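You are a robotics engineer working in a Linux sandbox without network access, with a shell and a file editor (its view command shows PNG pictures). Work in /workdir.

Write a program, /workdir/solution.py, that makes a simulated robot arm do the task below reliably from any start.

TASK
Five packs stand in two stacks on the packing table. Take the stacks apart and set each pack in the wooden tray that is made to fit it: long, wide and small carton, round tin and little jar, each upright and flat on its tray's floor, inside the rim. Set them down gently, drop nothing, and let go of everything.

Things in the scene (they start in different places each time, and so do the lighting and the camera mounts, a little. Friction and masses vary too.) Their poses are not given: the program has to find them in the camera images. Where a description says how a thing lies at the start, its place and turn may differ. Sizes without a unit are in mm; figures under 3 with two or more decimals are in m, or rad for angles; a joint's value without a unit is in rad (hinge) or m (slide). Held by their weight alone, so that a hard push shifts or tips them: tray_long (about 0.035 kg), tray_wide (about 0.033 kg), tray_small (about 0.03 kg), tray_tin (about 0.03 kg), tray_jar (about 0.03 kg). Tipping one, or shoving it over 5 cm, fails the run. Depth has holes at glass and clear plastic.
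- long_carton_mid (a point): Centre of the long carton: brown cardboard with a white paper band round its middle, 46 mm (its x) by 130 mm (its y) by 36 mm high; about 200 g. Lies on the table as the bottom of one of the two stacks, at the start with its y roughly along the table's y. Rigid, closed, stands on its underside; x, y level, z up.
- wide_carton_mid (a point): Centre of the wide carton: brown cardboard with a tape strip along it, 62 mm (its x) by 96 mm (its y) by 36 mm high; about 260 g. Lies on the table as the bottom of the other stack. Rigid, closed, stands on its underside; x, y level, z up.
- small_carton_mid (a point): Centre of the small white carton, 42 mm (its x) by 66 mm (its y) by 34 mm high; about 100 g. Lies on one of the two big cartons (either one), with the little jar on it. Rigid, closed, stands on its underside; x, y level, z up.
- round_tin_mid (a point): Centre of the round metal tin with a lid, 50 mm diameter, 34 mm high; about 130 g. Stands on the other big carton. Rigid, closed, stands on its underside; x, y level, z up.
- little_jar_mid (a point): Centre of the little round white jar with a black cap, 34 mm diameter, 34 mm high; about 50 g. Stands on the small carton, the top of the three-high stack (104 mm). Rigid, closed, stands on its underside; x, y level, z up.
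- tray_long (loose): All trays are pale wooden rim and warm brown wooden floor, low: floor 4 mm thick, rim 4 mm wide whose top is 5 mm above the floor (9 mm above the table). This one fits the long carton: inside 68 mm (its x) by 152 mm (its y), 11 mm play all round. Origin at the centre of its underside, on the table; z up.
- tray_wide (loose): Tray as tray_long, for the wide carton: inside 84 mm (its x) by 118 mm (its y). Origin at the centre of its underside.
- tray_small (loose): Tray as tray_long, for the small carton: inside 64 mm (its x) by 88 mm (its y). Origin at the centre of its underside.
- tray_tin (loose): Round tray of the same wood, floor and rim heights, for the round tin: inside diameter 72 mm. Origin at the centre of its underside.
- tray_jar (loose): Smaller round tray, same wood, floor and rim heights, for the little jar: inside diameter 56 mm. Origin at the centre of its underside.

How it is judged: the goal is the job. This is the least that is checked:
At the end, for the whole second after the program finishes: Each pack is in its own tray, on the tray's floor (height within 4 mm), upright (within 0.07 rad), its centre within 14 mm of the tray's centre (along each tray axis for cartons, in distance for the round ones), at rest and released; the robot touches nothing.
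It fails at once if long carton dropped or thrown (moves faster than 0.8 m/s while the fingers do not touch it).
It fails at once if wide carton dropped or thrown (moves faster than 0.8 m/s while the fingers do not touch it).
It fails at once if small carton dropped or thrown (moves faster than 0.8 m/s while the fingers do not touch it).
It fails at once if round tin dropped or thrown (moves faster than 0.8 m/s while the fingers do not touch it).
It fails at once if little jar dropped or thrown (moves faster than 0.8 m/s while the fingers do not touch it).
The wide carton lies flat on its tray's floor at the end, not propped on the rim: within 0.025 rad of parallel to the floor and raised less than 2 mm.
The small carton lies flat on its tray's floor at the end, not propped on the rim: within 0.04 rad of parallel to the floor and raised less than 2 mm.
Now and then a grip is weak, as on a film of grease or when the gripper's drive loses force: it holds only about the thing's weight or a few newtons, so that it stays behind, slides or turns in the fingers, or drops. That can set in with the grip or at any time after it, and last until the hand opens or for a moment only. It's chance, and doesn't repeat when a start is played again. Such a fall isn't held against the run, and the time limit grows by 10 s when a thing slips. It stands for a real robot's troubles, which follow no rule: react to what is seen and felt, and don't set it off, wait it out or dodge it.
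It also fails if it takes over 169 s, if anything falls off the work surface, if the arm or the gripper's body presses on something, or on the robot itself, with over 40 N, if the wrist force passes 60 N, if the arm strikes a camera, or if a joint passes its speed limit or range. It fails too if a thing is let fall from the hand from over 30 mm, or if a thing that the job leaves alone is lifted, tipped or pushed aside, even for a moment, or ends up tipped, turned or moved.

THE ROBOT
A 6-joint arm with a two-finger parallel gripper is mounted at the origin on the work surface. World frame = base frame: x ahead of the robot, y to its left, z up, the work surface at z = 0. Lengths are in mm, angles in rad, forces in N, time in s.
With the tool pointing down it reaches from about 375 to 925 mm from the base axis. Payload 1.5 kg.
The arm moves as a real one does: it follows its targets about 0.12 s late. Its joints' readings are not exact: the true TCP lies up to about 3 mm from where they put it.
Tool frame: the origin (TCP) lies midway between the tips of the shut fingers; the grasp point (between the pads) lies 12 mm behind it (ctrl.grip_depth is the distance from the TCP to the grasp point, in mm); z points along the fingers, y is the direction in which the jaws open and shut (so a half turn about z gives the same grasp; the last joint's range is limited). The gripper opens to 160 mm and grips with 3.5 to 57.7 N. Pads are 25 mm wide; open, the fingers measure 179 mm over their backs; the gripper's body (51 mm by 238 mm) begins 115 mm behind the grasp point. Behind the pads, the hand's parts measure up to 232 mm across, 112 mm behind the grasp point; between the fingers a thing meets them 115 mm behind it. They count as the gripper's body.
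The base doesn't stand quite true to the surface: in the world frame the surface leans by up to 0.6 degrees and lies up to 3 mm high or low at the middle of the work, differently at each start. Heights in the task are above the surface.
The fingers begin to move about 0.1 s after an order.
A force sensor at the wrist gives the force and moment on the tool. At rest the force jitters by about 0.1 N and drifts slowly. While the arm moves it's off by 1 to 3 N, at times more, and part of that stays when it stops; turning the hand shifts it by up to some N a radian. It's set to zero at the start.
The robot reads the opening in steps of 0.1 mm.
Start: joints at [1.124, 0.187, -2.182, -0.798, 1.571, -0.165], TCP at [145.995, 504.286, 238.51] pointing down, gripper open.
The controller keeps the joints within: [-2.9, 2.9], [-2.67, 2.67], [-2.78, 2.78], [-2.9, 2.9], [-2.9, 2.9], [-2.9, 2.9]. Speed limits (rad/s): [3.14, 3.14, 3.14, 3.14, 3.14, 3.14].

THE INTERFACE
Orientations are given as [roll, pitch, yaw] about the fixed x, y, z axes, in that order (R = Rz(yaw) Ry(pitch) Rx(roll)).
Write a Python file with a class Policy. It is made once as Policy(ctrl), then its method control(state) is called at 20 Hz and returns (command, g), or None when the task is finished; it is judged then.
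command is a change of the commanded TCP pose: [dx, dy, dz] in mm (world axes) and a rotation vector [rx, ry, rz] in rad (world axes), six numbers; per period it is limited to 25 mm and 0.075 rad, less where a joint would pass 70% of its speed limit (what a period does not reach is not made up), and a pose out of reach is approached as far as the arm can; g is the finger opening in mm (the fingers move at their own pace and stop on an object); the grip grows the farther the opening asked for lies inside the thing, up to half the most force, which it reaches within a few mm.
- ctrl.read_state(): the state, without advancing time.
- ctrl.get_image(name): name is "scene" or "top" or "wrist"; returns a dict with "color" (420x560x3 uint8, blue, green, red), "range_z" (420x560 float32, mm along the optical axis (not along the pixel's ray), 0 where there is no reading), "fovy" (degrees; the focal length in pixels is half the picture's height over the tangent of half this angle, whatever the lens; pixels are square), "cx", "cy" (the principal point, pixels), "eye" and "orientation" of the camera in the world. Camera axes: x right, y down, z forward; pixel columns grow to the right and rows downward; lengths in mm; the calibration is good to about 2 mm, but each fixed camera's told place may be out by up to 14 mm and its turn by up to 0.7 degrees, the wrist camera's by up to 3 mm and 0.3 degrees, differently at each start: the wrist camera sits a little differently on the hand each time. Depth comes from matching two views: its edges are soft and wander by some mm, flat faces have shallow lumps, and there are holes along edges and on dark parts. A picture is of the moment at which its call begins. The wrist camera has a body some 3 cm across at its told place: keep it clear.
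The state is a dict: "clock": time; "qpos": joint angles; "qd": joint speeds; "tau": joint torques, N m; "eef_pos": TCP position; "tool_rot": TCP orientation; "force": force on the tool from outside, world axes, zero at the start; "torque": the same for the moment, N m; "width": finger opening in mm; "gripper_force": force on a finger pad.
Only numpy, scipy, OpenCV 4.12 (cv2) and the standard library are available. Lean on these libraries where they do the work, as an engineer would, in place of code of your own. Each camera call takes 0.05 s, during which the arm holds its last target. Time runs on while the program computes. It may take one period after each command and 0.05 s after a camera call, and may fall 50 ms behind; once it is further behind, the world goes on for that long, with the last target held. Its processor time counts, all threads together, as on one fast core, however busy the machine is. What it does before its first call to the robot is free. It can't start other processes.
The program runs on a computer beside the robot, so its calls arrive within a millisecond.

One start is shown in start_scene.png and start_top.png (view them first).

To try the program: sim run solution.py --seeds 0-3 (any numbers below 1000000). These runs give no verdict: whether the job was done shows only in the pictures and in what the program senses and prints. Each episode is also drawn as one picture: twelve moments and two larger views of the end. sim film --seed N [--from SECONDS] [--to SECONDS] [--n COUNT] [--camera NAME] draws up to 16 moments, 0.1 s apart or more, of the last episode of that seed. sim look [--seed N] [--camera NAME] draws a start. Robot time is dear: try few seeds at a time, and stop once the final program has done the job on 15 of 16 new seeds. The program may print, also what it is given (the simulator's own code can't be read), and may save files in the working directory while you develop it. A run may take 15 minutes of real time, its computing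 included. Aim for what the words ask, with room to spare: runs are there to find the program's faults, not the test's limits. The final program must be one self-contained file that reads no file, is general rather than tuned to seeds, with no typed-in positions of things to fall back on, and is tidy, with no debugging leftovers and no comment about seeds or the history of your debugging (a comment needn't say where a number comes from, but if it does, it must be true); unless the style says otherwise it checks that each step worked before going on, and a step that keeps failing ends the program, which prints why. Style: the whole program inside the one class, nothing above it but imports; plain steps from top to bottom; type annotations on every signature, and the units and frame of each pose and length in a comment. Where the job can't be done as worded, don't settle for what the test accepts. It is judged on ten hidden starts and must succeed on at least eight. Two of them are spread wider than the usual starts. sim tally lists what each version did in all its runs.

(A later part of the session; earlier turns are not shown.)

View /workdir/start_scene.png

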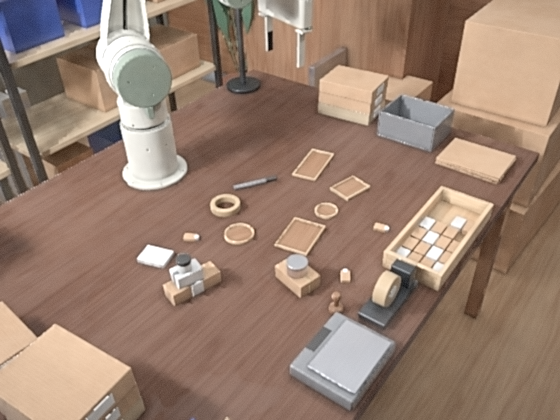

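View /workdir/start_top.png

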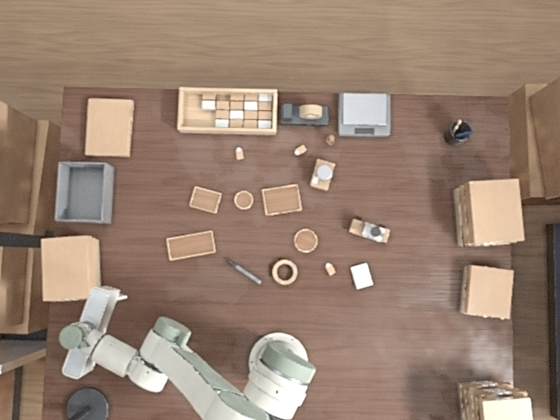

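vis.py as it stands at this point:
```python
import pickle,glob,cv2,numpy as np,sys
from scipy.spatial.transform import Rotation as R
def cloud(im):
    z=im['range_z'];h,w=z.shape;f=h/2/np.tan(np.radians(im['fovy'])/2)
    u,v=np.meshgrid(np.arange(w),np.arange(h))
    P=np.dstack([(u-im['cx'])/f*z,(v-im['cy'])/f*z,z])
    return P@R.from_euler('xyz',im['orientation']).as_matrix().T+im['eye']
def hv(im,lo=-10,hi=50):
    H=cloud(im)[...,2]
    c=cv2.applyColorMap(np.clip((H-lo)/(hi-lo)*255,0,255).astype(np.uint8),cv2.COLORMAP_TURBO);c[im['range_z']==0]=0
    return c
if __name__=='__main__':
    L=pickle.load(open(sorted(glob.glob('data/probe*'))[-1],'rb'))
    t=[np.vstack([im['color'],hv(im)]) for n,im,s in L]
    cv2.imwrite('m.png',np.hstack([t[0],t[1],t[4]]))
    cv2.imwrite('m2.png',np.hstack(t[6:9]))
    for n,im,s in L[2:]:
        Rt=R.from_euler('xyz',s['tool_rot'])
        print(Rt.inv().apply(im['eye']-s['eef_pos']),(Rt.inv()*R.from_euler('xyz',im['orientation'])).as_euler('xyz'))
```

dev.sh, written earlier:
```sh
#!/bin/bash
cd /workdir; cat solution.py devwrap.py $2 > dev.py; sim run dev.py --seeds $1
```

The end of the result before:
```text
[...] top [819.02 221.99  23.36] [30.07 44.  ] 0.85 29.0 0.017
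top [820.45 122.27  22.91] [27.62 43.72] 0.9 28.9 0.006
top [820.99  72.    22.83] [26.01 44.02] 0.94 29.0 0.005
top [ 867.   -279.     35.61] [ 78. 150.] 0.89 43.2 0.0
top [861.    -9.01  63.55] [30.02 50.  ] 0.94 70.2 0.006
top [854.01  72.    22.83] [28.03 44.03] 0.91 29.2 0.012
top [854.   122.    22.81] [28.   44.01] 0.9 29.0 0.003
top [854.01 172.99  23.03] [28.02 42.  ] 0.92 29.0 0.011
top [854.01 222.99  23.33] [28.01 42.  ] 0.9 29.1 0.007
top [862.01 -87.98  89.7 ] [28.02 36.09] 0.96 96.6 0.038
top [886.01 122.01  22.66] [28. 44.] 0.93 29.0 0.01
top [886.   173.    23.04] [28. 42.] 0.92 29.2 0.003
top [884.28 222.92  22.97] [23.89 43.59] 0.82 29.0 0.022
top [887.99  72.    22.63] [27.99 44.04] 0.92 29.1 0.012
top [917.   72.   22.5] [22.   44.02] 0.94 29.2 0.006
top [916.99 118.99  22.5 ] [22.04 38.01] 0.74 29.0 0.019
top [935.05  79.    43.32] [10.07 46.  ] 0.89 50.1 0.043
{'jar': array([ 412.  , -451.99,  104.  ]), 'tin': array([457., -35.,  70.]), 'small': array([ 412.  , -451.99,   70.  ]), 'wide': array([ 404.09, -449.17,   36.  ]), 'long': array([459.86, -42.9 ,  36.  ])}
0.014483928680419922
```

```bash
cd /workdir; ./dev.sh 1
```

```text
seed 1: ran (43.91 s, 0.11 s of it while the program computed)
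  peaks (forces smoothed over 0.04 s; joint_speed as a share of its limit): {'wrist_N': 10.34, 'joint_speed': 0.46}
  printed:
    resync [ 2.013e+00  4.949e+00  4.528e+00 -2.000e-03 -1.300e-02 -0.000e+00]
    jar in hand [ -1.2  -1.8 -22.2] [-3.133  0.007 -1.528] [32.8 35.5] 33.334999999999994 28.843548240049586
    jar in hand [ -0.8  -1.5 -22.3] [-3.133  0.007 -1.561] [32.9 35.1] 33.334999999999994 28.84386042780534
    3.7 4.0 -0.2 | 3.4 4.1 -0.3 | 3.1 4.2 0.0 | 2.8 4.2 -0.1 | 2.5 3.9 -0.4 | 2.2 3.5 -0.1 | 1.9 3.1 -0.6 | 1.6 2.7 -0.4 | 1.3 2.3 -0.0 | 1.0 2.0 -0.1 | 0.7 1.7 0.0 | 0.4 1.4 -0.1 | 0.1 1.0 -0.3 | -0.2 0.7 -0.3 | -0.5 0.4 -0.1 | -0.8 0.1 -0.3 | -1.1 -0.1 1.6 | -1.4 -0.1 3.8 | -1.7 -0.1 6.0 | -1.7 -0.1 8.8 / -1.7 -0.1 10.4 / -1.7 -0.1 10.8 / -1.7 -0.1 10.7 / -1.7 -0.1 10.5 / 
    jar: offset 2.1 raised 0.2 tilt 0.003
    small in hand [-1.6 -1.  -1.7] [-3.139 -0.017  1.571] [43.6 69.2] 40.68 3.8477644439029746
    3.7 4.0 -0.6 | 3.4 4.1 -0.6 | 3.1 4.2 -0.5 | 2.8 4.2 -0.5 | 2.5 3.9 -0.3 | 2.2 3.5 -0.7 | 1.9 3.1 -0.4 | 1.6 2.7 -0.5 | 1.3 2.3 -0.5 | 1.0 2.0 -0.4 | 0.7 1.7 -0.6 | 0.4 1.4 -0.7 | 0.1 1.1 -0.5 | -0.2 0.7 -0.6 | -0.5 0.4 -0.5 | -0.8 0.1 -0.3 | -1.1 -0.2 -0.5 | -1.4 -0.5 -0.6 | -1.7 -0.8 -0.5 | -2.0 -1.1 -0.4 | -2.3 -1.4 -0.5 | -2.6 -1.7 -0.6 | -2.9 -2.0 -0.7 | -3.2 -2.3 -0.7 | -3.5 -2.6 -0.8 | -3.8 -2.9 -0.7 | -4.1 -3.2 -0.6 | -4.1 -3.5 -0.3 / -4.1 -3.8 -0.4 / -4.1 -3.9 -0.4 / -4.1 -3.9 -0.5 / -4.1 -3.8 -0.5 / 
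    Stopped at 42.6 s: small is not to be seen
    /workdir/data/run_1799221776478.pkl
seed 1 drawn, picture: /workdir/pics/film_5_1.png
1 run
```

```bash
cd /workdir; cat > show.py <<'E'
from vis import *
import os
f=sys.argv[1] if os.path.exists(sys.argv[1]) else sorted(glob.glob('data/run*'))[int(sys.argv[1])]
log,pics=pickle.load(open(f,'rb'));t0,t1=float(sys.argv[2]),float(sys.argv[3])
np.set_printoptions(precision=1,suppress=True,linewidth=200)
step=int(sys.argv[4]) if len(sys.argv)>4 else 0
if step:
  for s in [s for s in log if t0<=s['clock']<=t1][::step]:
    print(f"{s['clock']:.2f}",s['cmd'][:3],s['eef_pos'],'F',s['force'],'T',(s['torque']*1000).round(),f"o {s['opening']:.1f} w {s['width']:.1f} g {s['gripper_force']:.1f}")
P=[p for p in pics if t0<=p[2]['clock']<=t1]
if len(P)>8:P=[P[i] for i in np.linspace(0,len(P)-1,8).astype(int)]
T=[]
for n,im,s in P:
    c=im['color'].copy();cv2.putText(c,f"{s['clock']:.2f}",(5,25),0,.8,(0,255,0),2);T.append(np.vstack([c,hv(im,-5,125)]))
while len(T)%4:T.append(T[0]*0)
if T:cv2.imwrite('m.png',cv2.resize(np.vstack([np.hstack(T[i:i+4]) for i in range(0,len(T),4)]),None,fx=.85,fy=.85))
E
python3 show.py -1 17 19.5 1; echo; python3 show.py -1 30 35 1;python3 show.py -1 14 40
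```

View /workdir/m.png

```text
17.01 [688.3 -57.   78.7] [689.1 -56.9  79.3] F [-0.6 -0.4  0.5] T [-63. -51.   5.] o 24.0 w 33.3 g 28.8
17.06 [688.3 -57.   78.7] [689.1 -56.9  79.3] F [-0.6 -0.5  0.8] T [-68. -54.   3.] o 24.0 w 33.3 g 28.8
17.11 [688.3 -57.   78.7] [689.1 -56.8  79.3] F [-0.6 -0.4  0.8] T [-53. -53.  -6.] o 24.0 w 33.3 g 28.8
17.16 [688.3 -57.   78.7] [689.1 -56.8  79.3] F [-0.5 -0.3  0.7] T [-69. -58.  12.] o 24.0 w 33.3 g 28.8
17.21 [688.3 -57.   78.7] [689.1 -56.8  79.3] F [-0.6 -0.2  0.7] T [-66. -61.  -1.] o 24.0 w 33.3 g 28.8
17.26 [688.3 -57.   78.7] [689.1 -56.8  79.3] F [-0.5 -0.4  0.7] T [-68. -76.   4.] o 24.0 w 33.3 g 28.8
17.31 [688.3 -57.   78.7] [689.1 -56.8  79.3] F [-0.4 -0.3  0.6] T [-75. -73.   5.] o 24.0 w 33.3 g 28.8
17.36 [688.3 -57.   78.7] [689.1 -56.8  79.3] F [-0.3 -0.3  0.9] T [-75. -78.  -1.] o 24.0 w 33.3 g 28.8
17.41 [688.3 -57.   79.1] [689.1 -56.8  79.3] F [-0.5 -0.3  0.5] T [-67. -86.  -3.] o 24.0 w 33.3 g 28.8
17.46 [688.3 -57.   80.3] [689.1 -56.8  79.3] F [-0.3 -0.4  0.8] T [-96. -82.  -2.] o 24.0 w 33.3 g 28.8
17.51 [688.3 -57.   82.1] [689.  -56.8  79.3] F [-0.  -0.5  0.7] T [ -81. -153.   -7.] o 24.0 w 33.3 g 28.8
17.56 [688.3 -57.   84.5] [688.3 -56.6  79.4] F [-0.5  0.  -0.7] T [-34. -20.   5.] o 24.0 w 33.3 g 28.8
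17.61 [688.3 -57.   87.3] [687.2 -56.3  79.9] F [-1.3  0.1 -1.7] T [-10.  64.  15.] o 24.0 w 33.3 g 28.8
17.66 [688.3 -57.   90.1] [687.1 -56.3  82.1] F [-1.2  0.1 -1.8] T [-6. 46. -4.] o 24.0 w 33.3 g 28.8
17.71 [688.3 -57.   92.8] [687.6 -56.4  85.4] F [-0.2  0.5 -1. ] T [-38.  15. -11.] o 24.0 w 33.3 g 28.8
17.76 [688.3 -57.   95.2] [687.8 -56.5  88.8] F [-0.7  0.1 -0.5] T [-15.  13.  -4.] o 24.0 w 33.3 g 28.8
17.81 [688.3 -57.   97.1] [688.1 -56.4  92. ] F [-0.7 -0.  -0.5] T [-20.  28.   3.] o 24.0 w 33.3 g 28.8
17.86 [688.3 -57.   98.3] [688.5 -56.5  95. ] F [ 0.1  0.1 -0.1] T [-0.  9.  1.] o 24.0 w 33.3 g 28.8
17.91 [688.3 -57.   98.7] [689.  -56.7  97.4] F [-0.5 -0.1 -0.3] T [-20.  21.   5.] o 24.0 w 33.3 g 28.8
17.96 [688.3 -57.   98.7] [689.2 -56.7  99. ] F [-0.6  0.  -0.6] T [-14.  24.  10.] o 24.0 w 33.3 g 28.8
18.01 [688.3 -57.   98.7] [689.2 -56.7  99.5] F [-0.7  0.  -0.3] T [-3.  8.  9.] o 24.0 w 33.3 g 28.8
18.06 [688.3 -57.   98.7] [688.9 -56.7  99.3] F [-0.4  0.  -0.6] T [-28.  15.   1.] o 24.0 w 33.3 g 28.8
18.11 [688.3 -57.   98.7] [688.5 -56.6  98.8] F [-0.6 -0.1 -1.1] T [-0. 45. -2.] o 24.0 w 33.3 g 28.8
18.16 [688.3 -57.   98.7] [688.5 -56.6  98.9] F [-0.7 -0.3 -0.8] T [-21.  34. -30.] o 24.0 w 33.3 g 28.8
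18.26 [688.3 -57.  100.5] [688.7 -56.6  99.1] F [-0.2 -0.4 -0.5] T [-18.  18.  -9.] o 24.0 w 33.3 g 28.8
18.31 [688.3 -57.  105.5] [688.4 -56.6  98.9] F [-0.1 -0.5 -0.9] T [ -9. -17.  -1.] o 24.0 w 33.3 g 28.8
18.36 [688.3 -57.  112.8] [687.3 -56.4  99.2] F [-0.4 -0.1 -2.1] T [-29. -16.  10.] o 24.0 w 33.3 g 28.8
18.41 [688.3 -57.  120.9] [685.9 -56.2 101.9] F [-0.6 -0.5 -3.4] T [-8. 71. -2.] o 24.0 w 33.3 g 28.8
18.46 [688.3 -57.  128.2] [686.1 -56.1 108.4] F [-1.2 -0.2 -2.7] T [ 1. 67.  6.] o 24.0 w 33.3 g 28.8
18.51 [688.3 -57.  133.2] [687.7 -56.4 117.9] F [-1.2  0.2 -0.9] T [-8. 37.  2.] o 24.0 w 33.3 g 28.8
18.56 [688.3 -57.  135. ] [689.8 -56.8 127.6] F [-0.7 -0.4  0.7] T [-18.  12.  15.] o 24.0 w 33.3 g 28.8
18.61 [688.1 -56.8 135. ] [691.4 -57.1 135.1] F [-0.2  0.3  1.8] T [-21.   2.  -0.] o 24.0 w 33.3 g 28.8
18.66 [687.5 -56.3 135. ] [692.  -57.2 138.8] F [ 0.2 -0.3  1.9] T [-22. -46.  -4.] o 24.0 w 33.3 g 28.8
18.71 [686.6 -55.5 135. ] [690.9 -57.  138.6] F [-0.3 -0.7  0.3] T [-28.   0.  -6.] o 24.0 w 33.3 g 28.8
18.76 [685.3 -54.4 135. ] [689.1 -56.7 136.7] F [-0.  -0.3 -0.7] T [-38. -13. -18.] o 24.0 w 33.3 g 28.8
18.81 [683.6 -52.9 135. ] [686.9 -56.3 135.1] F [-0.5 -0.5 -0.9] T [-45.  26.  -1.] o 24.0 w 33.3 g 28.8
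18.86 [681.6 -51.2 135. ] [685.  -55.3 133.9] F [-0.3 -0.6 -0.5] T [-63. -16.   7.] o 24.0 w 33.3 g 28.8
18.91 [679.3 -49.1 135. ] [683.1 -53.7 133.4] F [-0.3 -0.8 -1.3] T [-44.  22. -20.] o 24.0 w 33.3 g 28.8
18.96 [676.5 -46.7 135. ] [681.4 -51.8 133.6] F [-0.1 -0.5 -0.9] T [-36.  -6.   3.] o 24.0 w 33.3 g 28.8
19.01 [673.5 -44.  135. ] [679.5 -49.6 134.2] F [-0.4 -0.5 -0.7] T [-28.  -5.  -2.] o 24.0 w 33.3 g 28.8
19.06 [670.1 -41.  135. ] [677.2 -47.1 134.6] F [-0.5 -0.5 -0.8] T [-38. -19. -15.] o 24.0 w 33.3 g 28.8
19.11 [666.3 -37.7 135. ] [674.3 -44.3 135. ] F [-0.5 -0.5 -1. ] T [-28.  17. -10.] o 24.0 w 33.3 g 28.8
19.16 [662.3 -34.2 135. ] [671.  -41.2 135.1] F [-0.8 -0.8 -0.8] T [-31.  16.  -5.] o 24.0 w 33.3 g 28.8
19.21 [657.9 -30.3 135. ] [667.3 -37.9 135.2] F [-0.5 -0.6 -0.7] T [-13.   8.  -2.] o 24.0 w 33.3 g 28.8
19.26 [653.3 -26.3 135. ] [663.4 -34.3 135.3] F [ 0.1 -0.8 -0.9] T [-37.   0.  -3.] o 24.0 w 33.3 g 28.8
19.31 [648.4 -21.9 135. ] [659.1 -30.5 135.4] F [ 0.1 -0.5 -0.7] T [-32.   1. -10.] o 24.0 w 33.3 g 28.8
19.36 [643.2 -17.4 135. ] [654.6 -26.4 135.5] F [-0.1 -0.3 -1. ] T [ 3. -1. -2.] o 24.0 w 33.3 g 28.8
19.41 [637.7 -12.6 135. ] [649.7 -22.1 135.6] F [-0.3 -0.7 -0.7] T [-33.  16.  -8.] o 24.0 w 33.3 g 28.8
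19.46 [632.   -7.5 135. ] [644.7 -17.6 135.7] F [ 0.1 -0.7 -0.5] T [-24.   3.  -3.] o 24.0 w 33.3 g 28.8

30.01 [681.8 -99.8 137.4] [675.4 -90.2 136.4] F [ 1.5 -0.9  0.3] T [-136.  -44.   -5.] o 160.0 w 160.0 g 0.0
30.06 [ 682.5 -100.9  137.4] [678.8 -96.5 136.2] F [ 1.1 -1.1  0.4] T [-148.  -60.   -5.] o 160.0 w 160.0 g 0.0
30.11 [ 682.5 -100.9  137.4] [ 680.9 -100.5  136.1] F [ 0.6 -1.4  0.1] T [-158.  -80.   -9.] o 160.0 w 160.0 g 0.0
30.16 [ 682.5 -100.9  137.4] [ 681.8 -101.8  136.2] F [ 0.4 -0.9 -0.2] T [-121.  -28.   -7.] o 160.0 w 160.0 g 0.0
30.21 [ 682.5 -100.9  137.4] [ 682.  -101.3  136.3] F [ 0.3  0.5 -0.4] T [-31.  -6. -10.] o 160.0 w 160.0 g 0.0
30.26 [ 682.5 -100.9  137.4] [ 682.1 -100.7  136.4] F [0.3 0.9 0.1] T [ 36. -14.  16.] o 160.0 w 160.0 g 0.0
30.36 [ 682.6 -100.4  136.7] [ 681.7 -100.8  136.1] F [ 0.1  0.3 -0.4] T [-26.  12.  -4.] o 62.0 w 160.0 g 0.0
30.41 [683.  -98.7 134.9] [ 682.1 -100.5  136.4] F [ 0.5  0.5 -0.1] T [ -8.   1. -15.] o 62.0 w 160.0 g 0.0
30.46 [683.6 -96.  132. ] [ 682.5 -100.   136.6] F [-0.  -0.2 -0.1] T [-69.  56. -21.] o 62.0 w 155.6 g 0.0
30.51 [684.4 -92.5 128.1] [683.7 -98.9 136.3] F [ 0.2 -0.8  0.9] T [-65.  18. -19.] o 62.0 w 147.5 g 0.0
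30.56 [685.4 -88.3 123.5] [684.8 -96.6 134.5] F [ 0.4 -0.3  1.3] T [-60.   6. -10.] o 62.0 w 138.0 g 0.0
30.61 [686.4 -83.8 118.5] [685.7 -93.3 131. ] F [ 0.2 -0.1  1.4] T [-47.  30.  -9.] o 62.0 w 128.0 g 0.0
30.66 [687.5 -79.1 113.3] [686.8 -89.4 126.6] F [ 0.1 -0.   0.6] T [-37.  29.  -4.] o 62.0 w 118.0 g 0.0
30.71 [688.6 -74.5 108.3] [687.9 -84.9 121.6] F [-0.4 -0.1  0.9] T [-31.  10. -16.] o 62.0 w 107.9 g 0.0
30.76 [689.5 -70.3 103.7] [688.7 -80.1 116.3] F [-0.5  0.2 -0.3] T [-25.  16.   8.] o 62.0 w 97.7 g 0.0
30.81 [690.3 -66.8  99.8] [689.5 -75.3 110.8] F [-0.3 -0.5  0.7] T [ 6. 12. -1.] o 62.0 w 87.6 g 0.0
30.86 [691.  -64.1  96.9] [690.  -70.8 105.7] F [-0.1  0.3 -0.2] T [ 9. -8. -1.] o 62.0 w 77.4 g 0.0
30.91 [691.3 -62.4  95. ] [690.4 -66.9 101.2] F [ 0.9  0.8 -0.3] T [ 20. -19.   4.] o 62.0 w 68.1 g 0.0
30.96 [691.5 -61.9  94.4] [690.6 -63.8  97.5] F [ 0.9  0.8 -1.1] T [41.  9. -4.] o 62.0 w 64.2 g 0.0
31.01 [691.5 -61.9  94.4] [690.6 -61.7  95. ] F [ 0.4  0.9 -1.2] T [37. -6. -2.] o 62.0 w 62.7 g 0.0
31.06 [691.5 -61.9  94.4] [690.7 -60.8  93.9] F [ 0.2  1.1 -0.9] T [23.  6. -2.] o 62.0 w 62.3 g 0.0
31.11 [691.5 -61.9  94.4] [691.1 -60.8  94. ] F [ 0.4  0.9 -0.6] T [11. 11. -2.] o 62.0 w 62.0 g 0.0
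31.16 [691.5 -61.9  94.4] [691.8 -61.2  94.7] F [ 0.2  0.2 -0.1] T [-33.  -6.  -2.] o 62.0 w 62.0 g 0.0
31.21 [691.5 -61.9  94.4] [692.3 -61.3  95.1] F [0.6 0.6 0.3] T [-24. -36.   1.] o 62.0 w 62.0 g 0.0
31.26 [691.5 -61.9  94.4] [692.2 -61.1  94.9] F [0.2 0.7 0.1] T [ 5. 12. -2.] o 62.0 w 62.0 g 0.0
31.31 [691.5 -61.9  94.1] [692.1 -61.1  94.8] F [ 0.2  0.3 -0.2] T [-12.  16.  -6.] o 62.0 w 62.0 g 0.0
31.36 [691.5 -61.9  93.2] [692.3 -61.3  95. ] F [0.3 0.1 0.2] T [-32.  16.   5.] o 62.0 w 62.0 g 0.0
31.41 [691.5 -61.9  91.7] [692.6 -61.3  95.2] F [0.3 0.2 0.5] T [-10.  23.  -1.] o 62.0 w 62.0 g 0.0
31.46 [691.5 -61.9  89.6] [693.1 -61.2  94.9] F [0.4 0.7 0.9] T [ 0.  8. -5.] o 62.0 w 62.0 g 0.0
31.51 [691.5 -61.9  87.1] [693.3 -61.4  93.8] F [0.2 0.4 0.7] T [ -5.   0. -13.] o 62.0 w 62.0 g 0.0
31.56 [691.5 -61.9  84.1] [693.3 -61.5  91.7] F [0.5 0.5 0.9] T [-32.  -7. -11.] o 62.0 w 62.0 g 0.0
31.61 [691.5 -61.9  80.7] [693.3 -61.4  89. ] F [0.4 0.5 0.4] T [-1.  8. -4.] o 62.0 w 62.0 g 0.0
31.66 [691.5 -61.9  77.1] [693.  -61.3  85.7] F [0.7 0.4 0. ] T [ -8.   1. -19.] o 62.0 w 62.0 g 0.0
31.71 [691.5 -61.9  73.3] [692.7 -61.3  82. ] F [0.  0.4 0.1] T [-17.  11. -14.] o 62.0 w 62.0 g 0.0
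31.76 [691.5 -61.9  69.4] [692.4 -61.3  78. ] F [0.5 0.7 0.3] T [-17.   3. -13.] o 62.0 w 62.0 g 0.0
31.81 [691.5 -61.9  65.5] [692.2 -61.3  74. ] F [-0.2  0.4  0. ] T [11.  5.  4.] o 62.0 w 62.0 g 0.0
31.86 [691.5 -61.9  61.7] [692.1 -61.4  70. ] F [-0.   0.2  0.3] T [-16.   0. -22.] o 62.0 w 62.0 g 0.0
31.91 [691.5 -61.9  58. ] [692.  -61.4  66. ] F [ 0.7  0.7 -0.1] T [-17.   3. -14.] o 62.0 w 62.0 g 0.0
31.96 [691.5 -61.9  54.7] [691.9 -61.5  62.1] F [ 0.4  0.7 -0. ] T [  5.  -2. -19.] o 62.0 w 62.0 g 0.0
32.01 [691.5 -61.9  51.7] [691.9 -61.5  58.4] F [ 0.2  0.3 -0.1] T [-10.  -1. -23.] o 62.0 w 62.0 g 0.0
32.06 [691.5 -61.9  49.2] [691.8 -61.5  55. ] F [ 0.4  0.4 -0.1] T [-13.  11.  -9.] o 62.0 w 62.0 g 0.0
32.11 [691.5 -61.9  47.1] [691.6 -61.5  51.9] F [ 0.3  0.5 -0.4] T [-20.   8. -24.] o 62.0 w 62.0 g 0.0
32.16 [691.5 -61.9  45.6] [691.5 -61.4  49.3] F [ 0.3  0.5 -0.3] T [ -9.   8. -17.] o 62.0 w 62.0 g 0.0
32.21 [691.5 -61.9  44.7] [691.4 -61.4  47.1] F [ 0.1  0.4 -0.2] T [-12.  -3.   8.] o 62.0 w 62.0 g 0.0
32.26 [691.5 -61.9  44.4] [691.3 -61.4  45.6] F [ 0.2  0.4 -0.3] T [-10.  -6. -17.] o 62.0 w 62.0 g 0.0
32.31 [691.5 -61.9  44.4] [691.3 -61.4  44.6] F [ 0.3  0.6 -0.1] T [-11.  -0. -20.] o 62.0 w 62.0 g 0.0
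32.36 [691.5 -61.9  44.4] [691.4 -61.4  44.3] F [0.  0.6 0.1] T [-10.   8.  -9.] o 62.0 w 62.0 g 0.0
32.41 [691.5 -61.9  44.4] [691.6 -61.4  44.4] F [0.2 0.9 0.1] T [-10.  -8.  -1.] o 62.0 w 62.0 g 0.0
32.46 [691.5 -61.9  44.4] [691.9 -61.5  44.7] F [0.2 0.8 0.5] T [ 6. -0. -4.] o 62.0 w 62.0 g 0.0
32.51 [691.5 -61.9  44.4] [692.  -61.5  44.8] F [0.3 0.6 0.5] T [-19.  -3.  -2.] o 32.0 w 62.0 g 0.0
32.56 [691.5 -61.9  44.4] [692.  -61.5  44.7] F [0.2 0.5 0.1] T [-9.  3. -3.] o 32.0 w 62.0 g 0.0
32.61 [691.5 -61.9  44.4] [692.  -61.5  44.8] F [0.1 0.6 0.3] T [ 0. 17.  2.] o 32.0 w 57.6 g 0.0
32.66 [691.5 -61.9  44.4] [692.1 -61.5  44.8] F [0.2 0.5 0.5] T [-15.  15. -10.] o 32.0 w 49.5 g 0.0
32.71 [691.5 -61.9  44.4] [692.2 -61.4  44.9] F [0.1 0.9 0.4] T [121. -45.  14.] o 32.0 w 41.8 g 28.9
32.76 [691.5 -61.9  44.4] [692.2 -61.5  44.9] F [-0.4  0.6  1.5] T [  3. 117. -20.] o 32.0 w 41.8 g 28.8
32.81 [691.5 -61.9  44.4] [692.2 -61.5  44.9] F [-0.1  0.9  0.9] T [ 77. 105.  -9.] o 32.0 w 41.8 g 28.8
32.86 [691.5 -61.9  44.4] [692.2 -61.6  44.9] F [-1.1  0.6  2.4] T [ 42. 365. -41.] o 32.0 w 41.8 g 28.9
32.91 [691.5 -61.9  44.4] [692.1 -61.6  44.9] F [-0.3  0.6  0.9] T [-30. 160.  -4.] o 32.0 w 41.9 g 5.8
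32.96 [691.5 -61.9  44.4] [692.1 -61.6  44.8] F [-0.   0.6  0.5] T [ -6.  85. -23.] o 32.0 w 41.9 g 3.9
33.01 [691.5 -61.9  44.4] [692.1 -61.6  44.8] F [0.  0.5 0.2] T [-25.  24.  -6.] o 32.0 w 41.9 g 3.8
33.06 [691.5 -61.9  44.4] [692.1 -61.6  44.8] F [0.1 0.2 0.4] T [-28.  58.   0.] o 32.0 w 41.9 g 3.7
33.11 [691.5 -61.9  44.4] [692.1 -61.6  44.8] F [-0.   0.4  0.5] T [-7. 54. -8.] o 32.0 w 41.9 g 3.7
33.16 [691.5 -61.9  44.4] [692.1 -61.6  44.8] F [-0.   0.4  0.3] T [-66.  31. -15.] o 32.0 w 41.9 g 3.7
33.21 [691.5 -61.9  44.4] [692.1 -61.6  44.8] F [0.  0.5 0.4] T [-34.  56.  -2.] o 32.0 w 41.9 g 3.7
33.26 [691.5 -61.9  44.4] [692.1 -61.6  44.8] F [-0.   0.4  0.3] T [-10.  54.  -9.] o 32.0 w 41.9 g 3.7
33.31 [691.5 -61.9  44.8] [692.1 -61.6  44.8] F [0.1 0.2 0.3] T [-37.  62. -10.] o 32.0 w 41.9 g 3.7
33.36 [691.5 -61.9  46. ] [692.1 -61.6  44.8] F [-0.1  0.5  0.5] T [-36.  42. -18.] o 32.0 w 41.9 g 3.7
33.41 [691.5 -61.9  47.8] [692.1 -61.6  44.8] F [0.6 0.2 0.1] T [-36. -96.   6.] o 32.0 w 41.9 g 3.7
33.46 [691.5 -61.9  50.2] [691.6 -61.5  45.1] F [ 0.4  0.6 -0.8] T [  3. -69. -13.] o 32.0 w 41.9 g 3.7
33.51 [691.5 -61.9  53. ] [691.3 -61.3  46.4] F [ 0.1  0.7 -1. ] T [  8.   1. -15.] o 32.0 w 41.9 g 3.7
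33.56 [691.5 -61.9  55.8] [691.5 -61.5  48.9] F [-0.5  0.8 -1. ] T [-55. 118.   1.] o 32.0 w 41.9 g 3.7
33.61 [691.5 -61.9  58.5] [692.  -61.7  52.2] F [-0.2  0.3 -0.4] T [-64. 103.   7.] o 32.0 w 41.9 g 3.7
33.66 [691.5 -61.9  60.9] [692.4 -61.8  55.7] F [ 0.2  0.9 -0.2] T [-56. 123. -16.] o 32.0 w 41.9 g 3.7
33.71 [691.5 -61.9  62.8] [692.8 -61.8  58.9] F [ 0.5  1.2 -0.2] T [-45.  85. -14.] o 32.0 w 41.9 g 3.7
33.76 [691.5 -61.9  64. ] [693.  -61.8  61.7] F [ 0.1  0.5 -0.3] T [-38.  80.  -7.] o 32.0 w 41.9 g 3.7
33.81 [691.5 -61.9  64.4] [693.2 -61.9  63.9] F [ 0.2  0.6 -0.1] T [-53.  75.  -7.] o 32.0 w 41.8 g 3.7
33.86 [691.5 -61.9  64.4] [693.1 -61.9  65.2] F [ 0.1  0.7 -0. ] T [-35.  70.   1.] o 32.0 w 41.6 g 3.7
33.91 [691.5 -61.9  64.4] [693.1 -61.8  65.7] F [-0.3  0.2  1.8] T [-40.  96.  -2.] o 32.0 w 40.7 g 3.5
33.96 [691.5 -61.9  64.4] [693.  -61.8  65.8] F [0.2 0.1 1.4] T [-39.  54. -12.] o 32.0 w 40.6 g 3.8
34.01 [691.5 -61.9  64.4] [692.9 -61.8  65.7] F [0.3 0.1 1.9] T [-45.  -2. -14.] o 32.0 w 40.7 g 3.8
34.11 [691.5 -61.9  66.1] [692.9 -61.8  65.7] F [0.2 0.2 2.3] T [-76. -19.  -2.] o 32.0 w 40.7 g 3.8
34.16 [691.5 -61.9  71.1] [692.7 -61.8  65.7] F [ 1.  -0.1  2.6] T [ -77. -221.   -9.] o 32.0 w 40.8 g 3.9
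34.21 [691.5 -61.9  78.9] [691.7 -61.3  66.1] F [1.9 0.4 0.1] T [  46. -341.   -4.] o 32.0 w 40.2 g 3.5
34.26 [691.5 -61.9  88.8] [689.8 -61.1  68.5] F [-0.2  0.3 -2. ] T [-30.  20.   2.] o 32.0 w 35.0 g 0.0
34.31 [691.5 -61.9  99.7] [688.3 -60.9  74. ] F [-0.7 -0.  -2.9] T [-61.  35.   5.] o 32.0 w 33.1 g 0.0
34.36 [691.5 -61.9 110.6] [688.4 -60.8  83.4] F [ 0.1 -0.2 -1. ] T [-31.   8.  -9.] o 32.0 w 32.3 g 0.0
34.41 [691.5 -61.9 120.4] [689.3 -60.8  95. ] F [-0.3  0.7 -0.9] T [-15.  -6.  -1.] o 32.0 w 32.1 g 0.0
34.46 [691.5 -61.9 128.3] [690.2 -61.1 106.8] F [ 0.4  0.6 -0. ] T [-27.  12.   4.] o 32.0 w 32.1 g 0.0
34.51 [691.5 -61.9 133.3] [691.2 -61.3 118.1] F [0.9 0.8 0.9] T [-45. -11.   5.] o 32.0 w 32.0 g 0.0
34.56 [691.5 -61.9 135. ] [692.2 -61.4 127.5] F [0.9 0.7 2. ] T [-13.  10.   6.] o 32.0 w 32.0 g 0.0
34.61 [691.3 -61.6 135. ] [693.  -61.5 134.2] F [0.3 0.5 2.3] T [4. 3. 0.] o 32.0 w 32.0 g 0.0
34.66 [690.8 -60.7 135. ] [693.3 -61.7 137.2] F [1.  0.4 2.3] T [ -0. -37.  -1.] o 32.0 w 32.0 g 0.0
34.71 [690.  -59.2 135. ] [692.4 -61.6 136.8] F [ 0.3 -0.2  0.6] T [-32.  -5.  -6.] o 32.0 w 32.0 g 0.0
34.76 [688.8 -57.2 135. ] [690.7 -61.2 135. ] F [ 0.4 -0.6 -0.8] T [-51.  -7.   5.] o 32.0 w 32.0 g 0.0
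34.81 [687.3 -54.5 135. ] [689.3 -60.3 134. ] F [ 0.3 -0.3 -0.1] T [-72.   8.  -6.] o 32.0 w 32.0 g 0.0
34.86 [685.5 -51.3 135. ] [688.1 -58.2 133.3] F [ 0.9 -0.5 -0.1] T [-53. -47.  -7.] o 32.0 w 32.0 g 0.0
34.91 [683.4 -47.6 135. ] [686.5 -55.4 132.8] F [ 0.7 -0.2 -0.3] T [-39. -14. -23.] o 32.0 w 32.0 g 0.0
34.96 [681.  -43.3 135. ] [684.9 -52.1 132.9] F [ 0.4 -0.3  0. ] T [-31. -29. -15.] o 32.0 w 32.0 g 0.0
```

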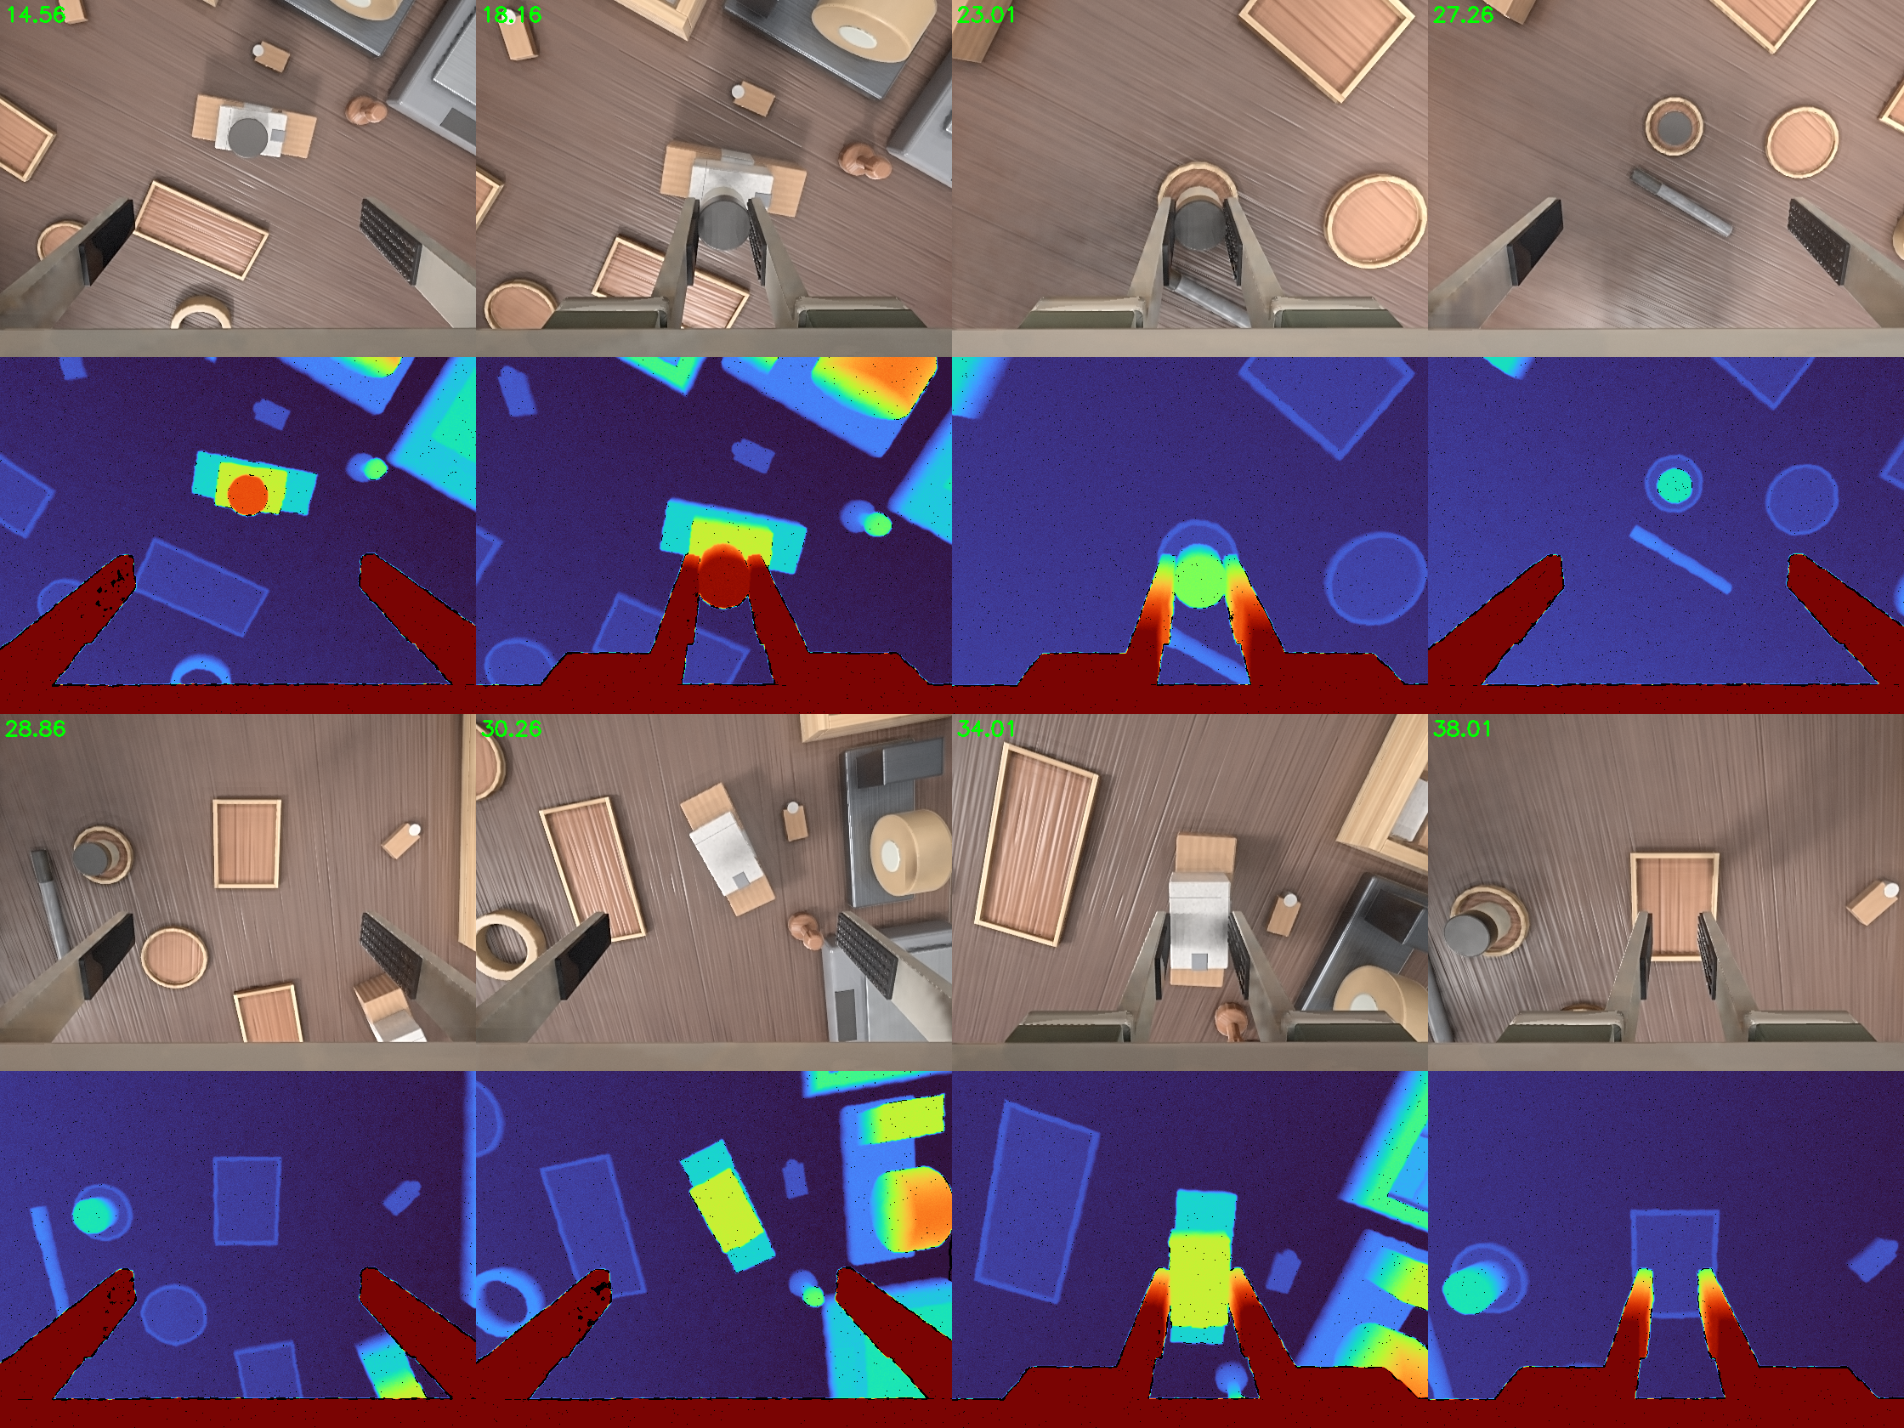

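```bash
cd /workdir; cat > an2.py <<'E'
from vis import *
log,pics=pickle.load(open(sorted(glob.glob('data/run*'))[-1],'rb'))
np.set_printoptions(precision=1,suppress=True)
for n,im,s in [pics[7],pics[-3]]:
    P=cloud(im)[im['range_z']>0];Q=R.from_euler('xyz',s['tool_rot']).inv().apply(P-s['eef_pos']);print(s['width'])
    for z in range(4,-130,-8):
        q=Q[(abs(Q[:,2]-z)<2)&(abs(Q[:,0])<35)]
        print(z,[ (np.percentile(q[sg*q[:,1]>0,1],[2,98]),np.percentile(q[sg*q[:,1]>0,0],[2,98])) for sg in(1,-1) if (sg*q[:,1]>0).sum()>5])
E
python3 an2.py
```

```text
160.00799999999998
4 [(array([ 80.9, 103.7]), array([-33.5,   9.6])), (array([-104.9,  -83.7]), array([-26.7,   8.2]))]
-4 [(array([77.7, 86.8]), array([-13.4,  11.2])), (array([-106.7,  -81.3]), array([-18.5,  10.7]))]
-12 [(array([77.3, 88.1]), array([-13.4,  11.5])), (array([-90.2, -81. ]), array([-13.1,  11.2]))]
-20 [(array([77.4, 92.1]), array([-11.6,  11.7])), (array([-90.7, -80.6]), array([-13.9,  11.2]))]
-28 [(array([77.5, 97.1]), array([-17.7,  11.6])), (array([-96.1, -80.6]), array([-13.1,  11.8]))]
-36 [(array([ 77.7, 103.8]), array([-14. ,  11.8])), (array([-95. , -80.6]), array([-13.1,  12. ]))]
-44 [(array([77.5, 87.4]), array([-12.4,  12.1])), (array([-90.5, -80.4]), array([-18.3,  11.5]))]
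-52 [(array([77.2, 92.4]), array([-11.5,  11.8])), (array([-100.5,  -80.9]), array([-15.4,  11.6]))]
-60 [(array([77.3, 88.8]), array([-12.2,  11.7])), (array([-98.1, -80.8]), array([-13.5,  11.3]))]
-68 [(array([77.9, 87.1]), array([-11.6,  11.5])), (array([-90.7, -80.8]), array([-11.9,  11.7]))]
-76 [(array([80.1, 90.9]), array([-12.4,  12. ])), (array([-96.9, -83.5]), array([-11.6,  11.8]))]
-84 [(array([80.1, 88.1]), array([-11.4,  12.3])), (array([-94.5, -83.4]), array([-13.7,  11.9]))]
-92 [(array([79.9, 86.6]), array([-12.4,  12. ])), (array([-91.1, -83.4]), array([-11.7,  11.6]))]
-100 [(array([79.5, 82.2]), array([-8.3, 11.8])), (array([-91.6, -83.3]), array([-8.3, 12. ]))]
-108 [(array([ 9.1, 76.7]), array([-2.3,  1.2])), (array([-90.1, -77.1]), array([-1.5, 12.1]))]
-116 [(array([ 2.8, 66.8]), array([4.5, 7.8])), (array([-85. , -35.9]), array([ 5. , 11.5]))]
-124 [(array([ 0.7, 60.3]), array([11.6, 14.8])), (array([-78.1,  -2.8]), array([11.7, 14.6]))]
40.68
4 [(array([  2.7, 159.5]), array([-29.,  33.])), (array([-32.3,  -0.7]), array([-34.8,  33.2]))]
-4 [(array([ 0.2, 22.9]), array([-30. ,  31.1])), (array([-21.9,  -0.5]), array([-29.9,  31.2]))]
-12 [(array([18.5, 29. ]), array([-12.2,  11.8])), (array([-34.4, -21.4]), array([-13. ,  11.7]))]
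-20 [(array([18.3, 33.1]), array([-11.8,  11.4])), (array([-32.4, -21.4]), array([-7.2, 12. ]))]
-28 [(array([18.3, 29.9]), array([-14.9,  11.7])), (array([-35.4, -21.5]), array([-13.8,  11.9]))]
-36 [(array([18.4, 28.5]), array([-9.7, 12. ])), (array([-32.3, -21.6]), array([-24. ,  11.9]))]
-44 [(array([18.3, 29.6]), array([-13.6,  12. ])), (array([-34.7, -21.6]), array([-10.,  12.]))]
-52 [(array([18.2, 44. ]), array([-27.5,  11.5])), (array([-32.4, -21.7]), array([-17.5,  11.7]))]
-60 [(array([18.3, 31.5]), array([-19.7,  11.9])), (array([-33.1, -21.6]), array([-9.9, 12. ]))]
-68 [(array([19. , 29.4]), array([-11.3,  11.8])), (array([-31.7, -21.7]), array([-12.4,  11.8]))]
-76 [(array([21.1, 47.6]), array([-17.7,  11.9])), (array([-33.8, -24.6]), array([-16.8,  12.1]))]
-84 [(array([21.1, 31. ]), array([-14.4,  12. ])), (array([-33.5, -24.5]), array([-13.5,  11.9]))]
-92 [(array([21.3, 31.6]), array([-10.2,  12.3])), (array([-33.9, -24.4]), array([-9. , 12.4]))]
-100 [(array([21. , 31.1]), array([-6.7, 12.1])), (array([-48. , -24.3]), array([-6.3, 12.2]))]
-108 [(array([19.3, 58.5]), array([-1.1, 12.9])), (array([-60.6, -23.1]), array([-1.2, 13.3]))]
-116 [(array([15., 60.]), array([ 5.6, 19.2])), (array([-63.4, -11.1]), array([ 5.7, 19.2]))]
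-124 [(array([21.3, 52.9]), array([14.2, 20.4])), (array([-56.6, -24.5]), array([13.7, 20.3]))]
```

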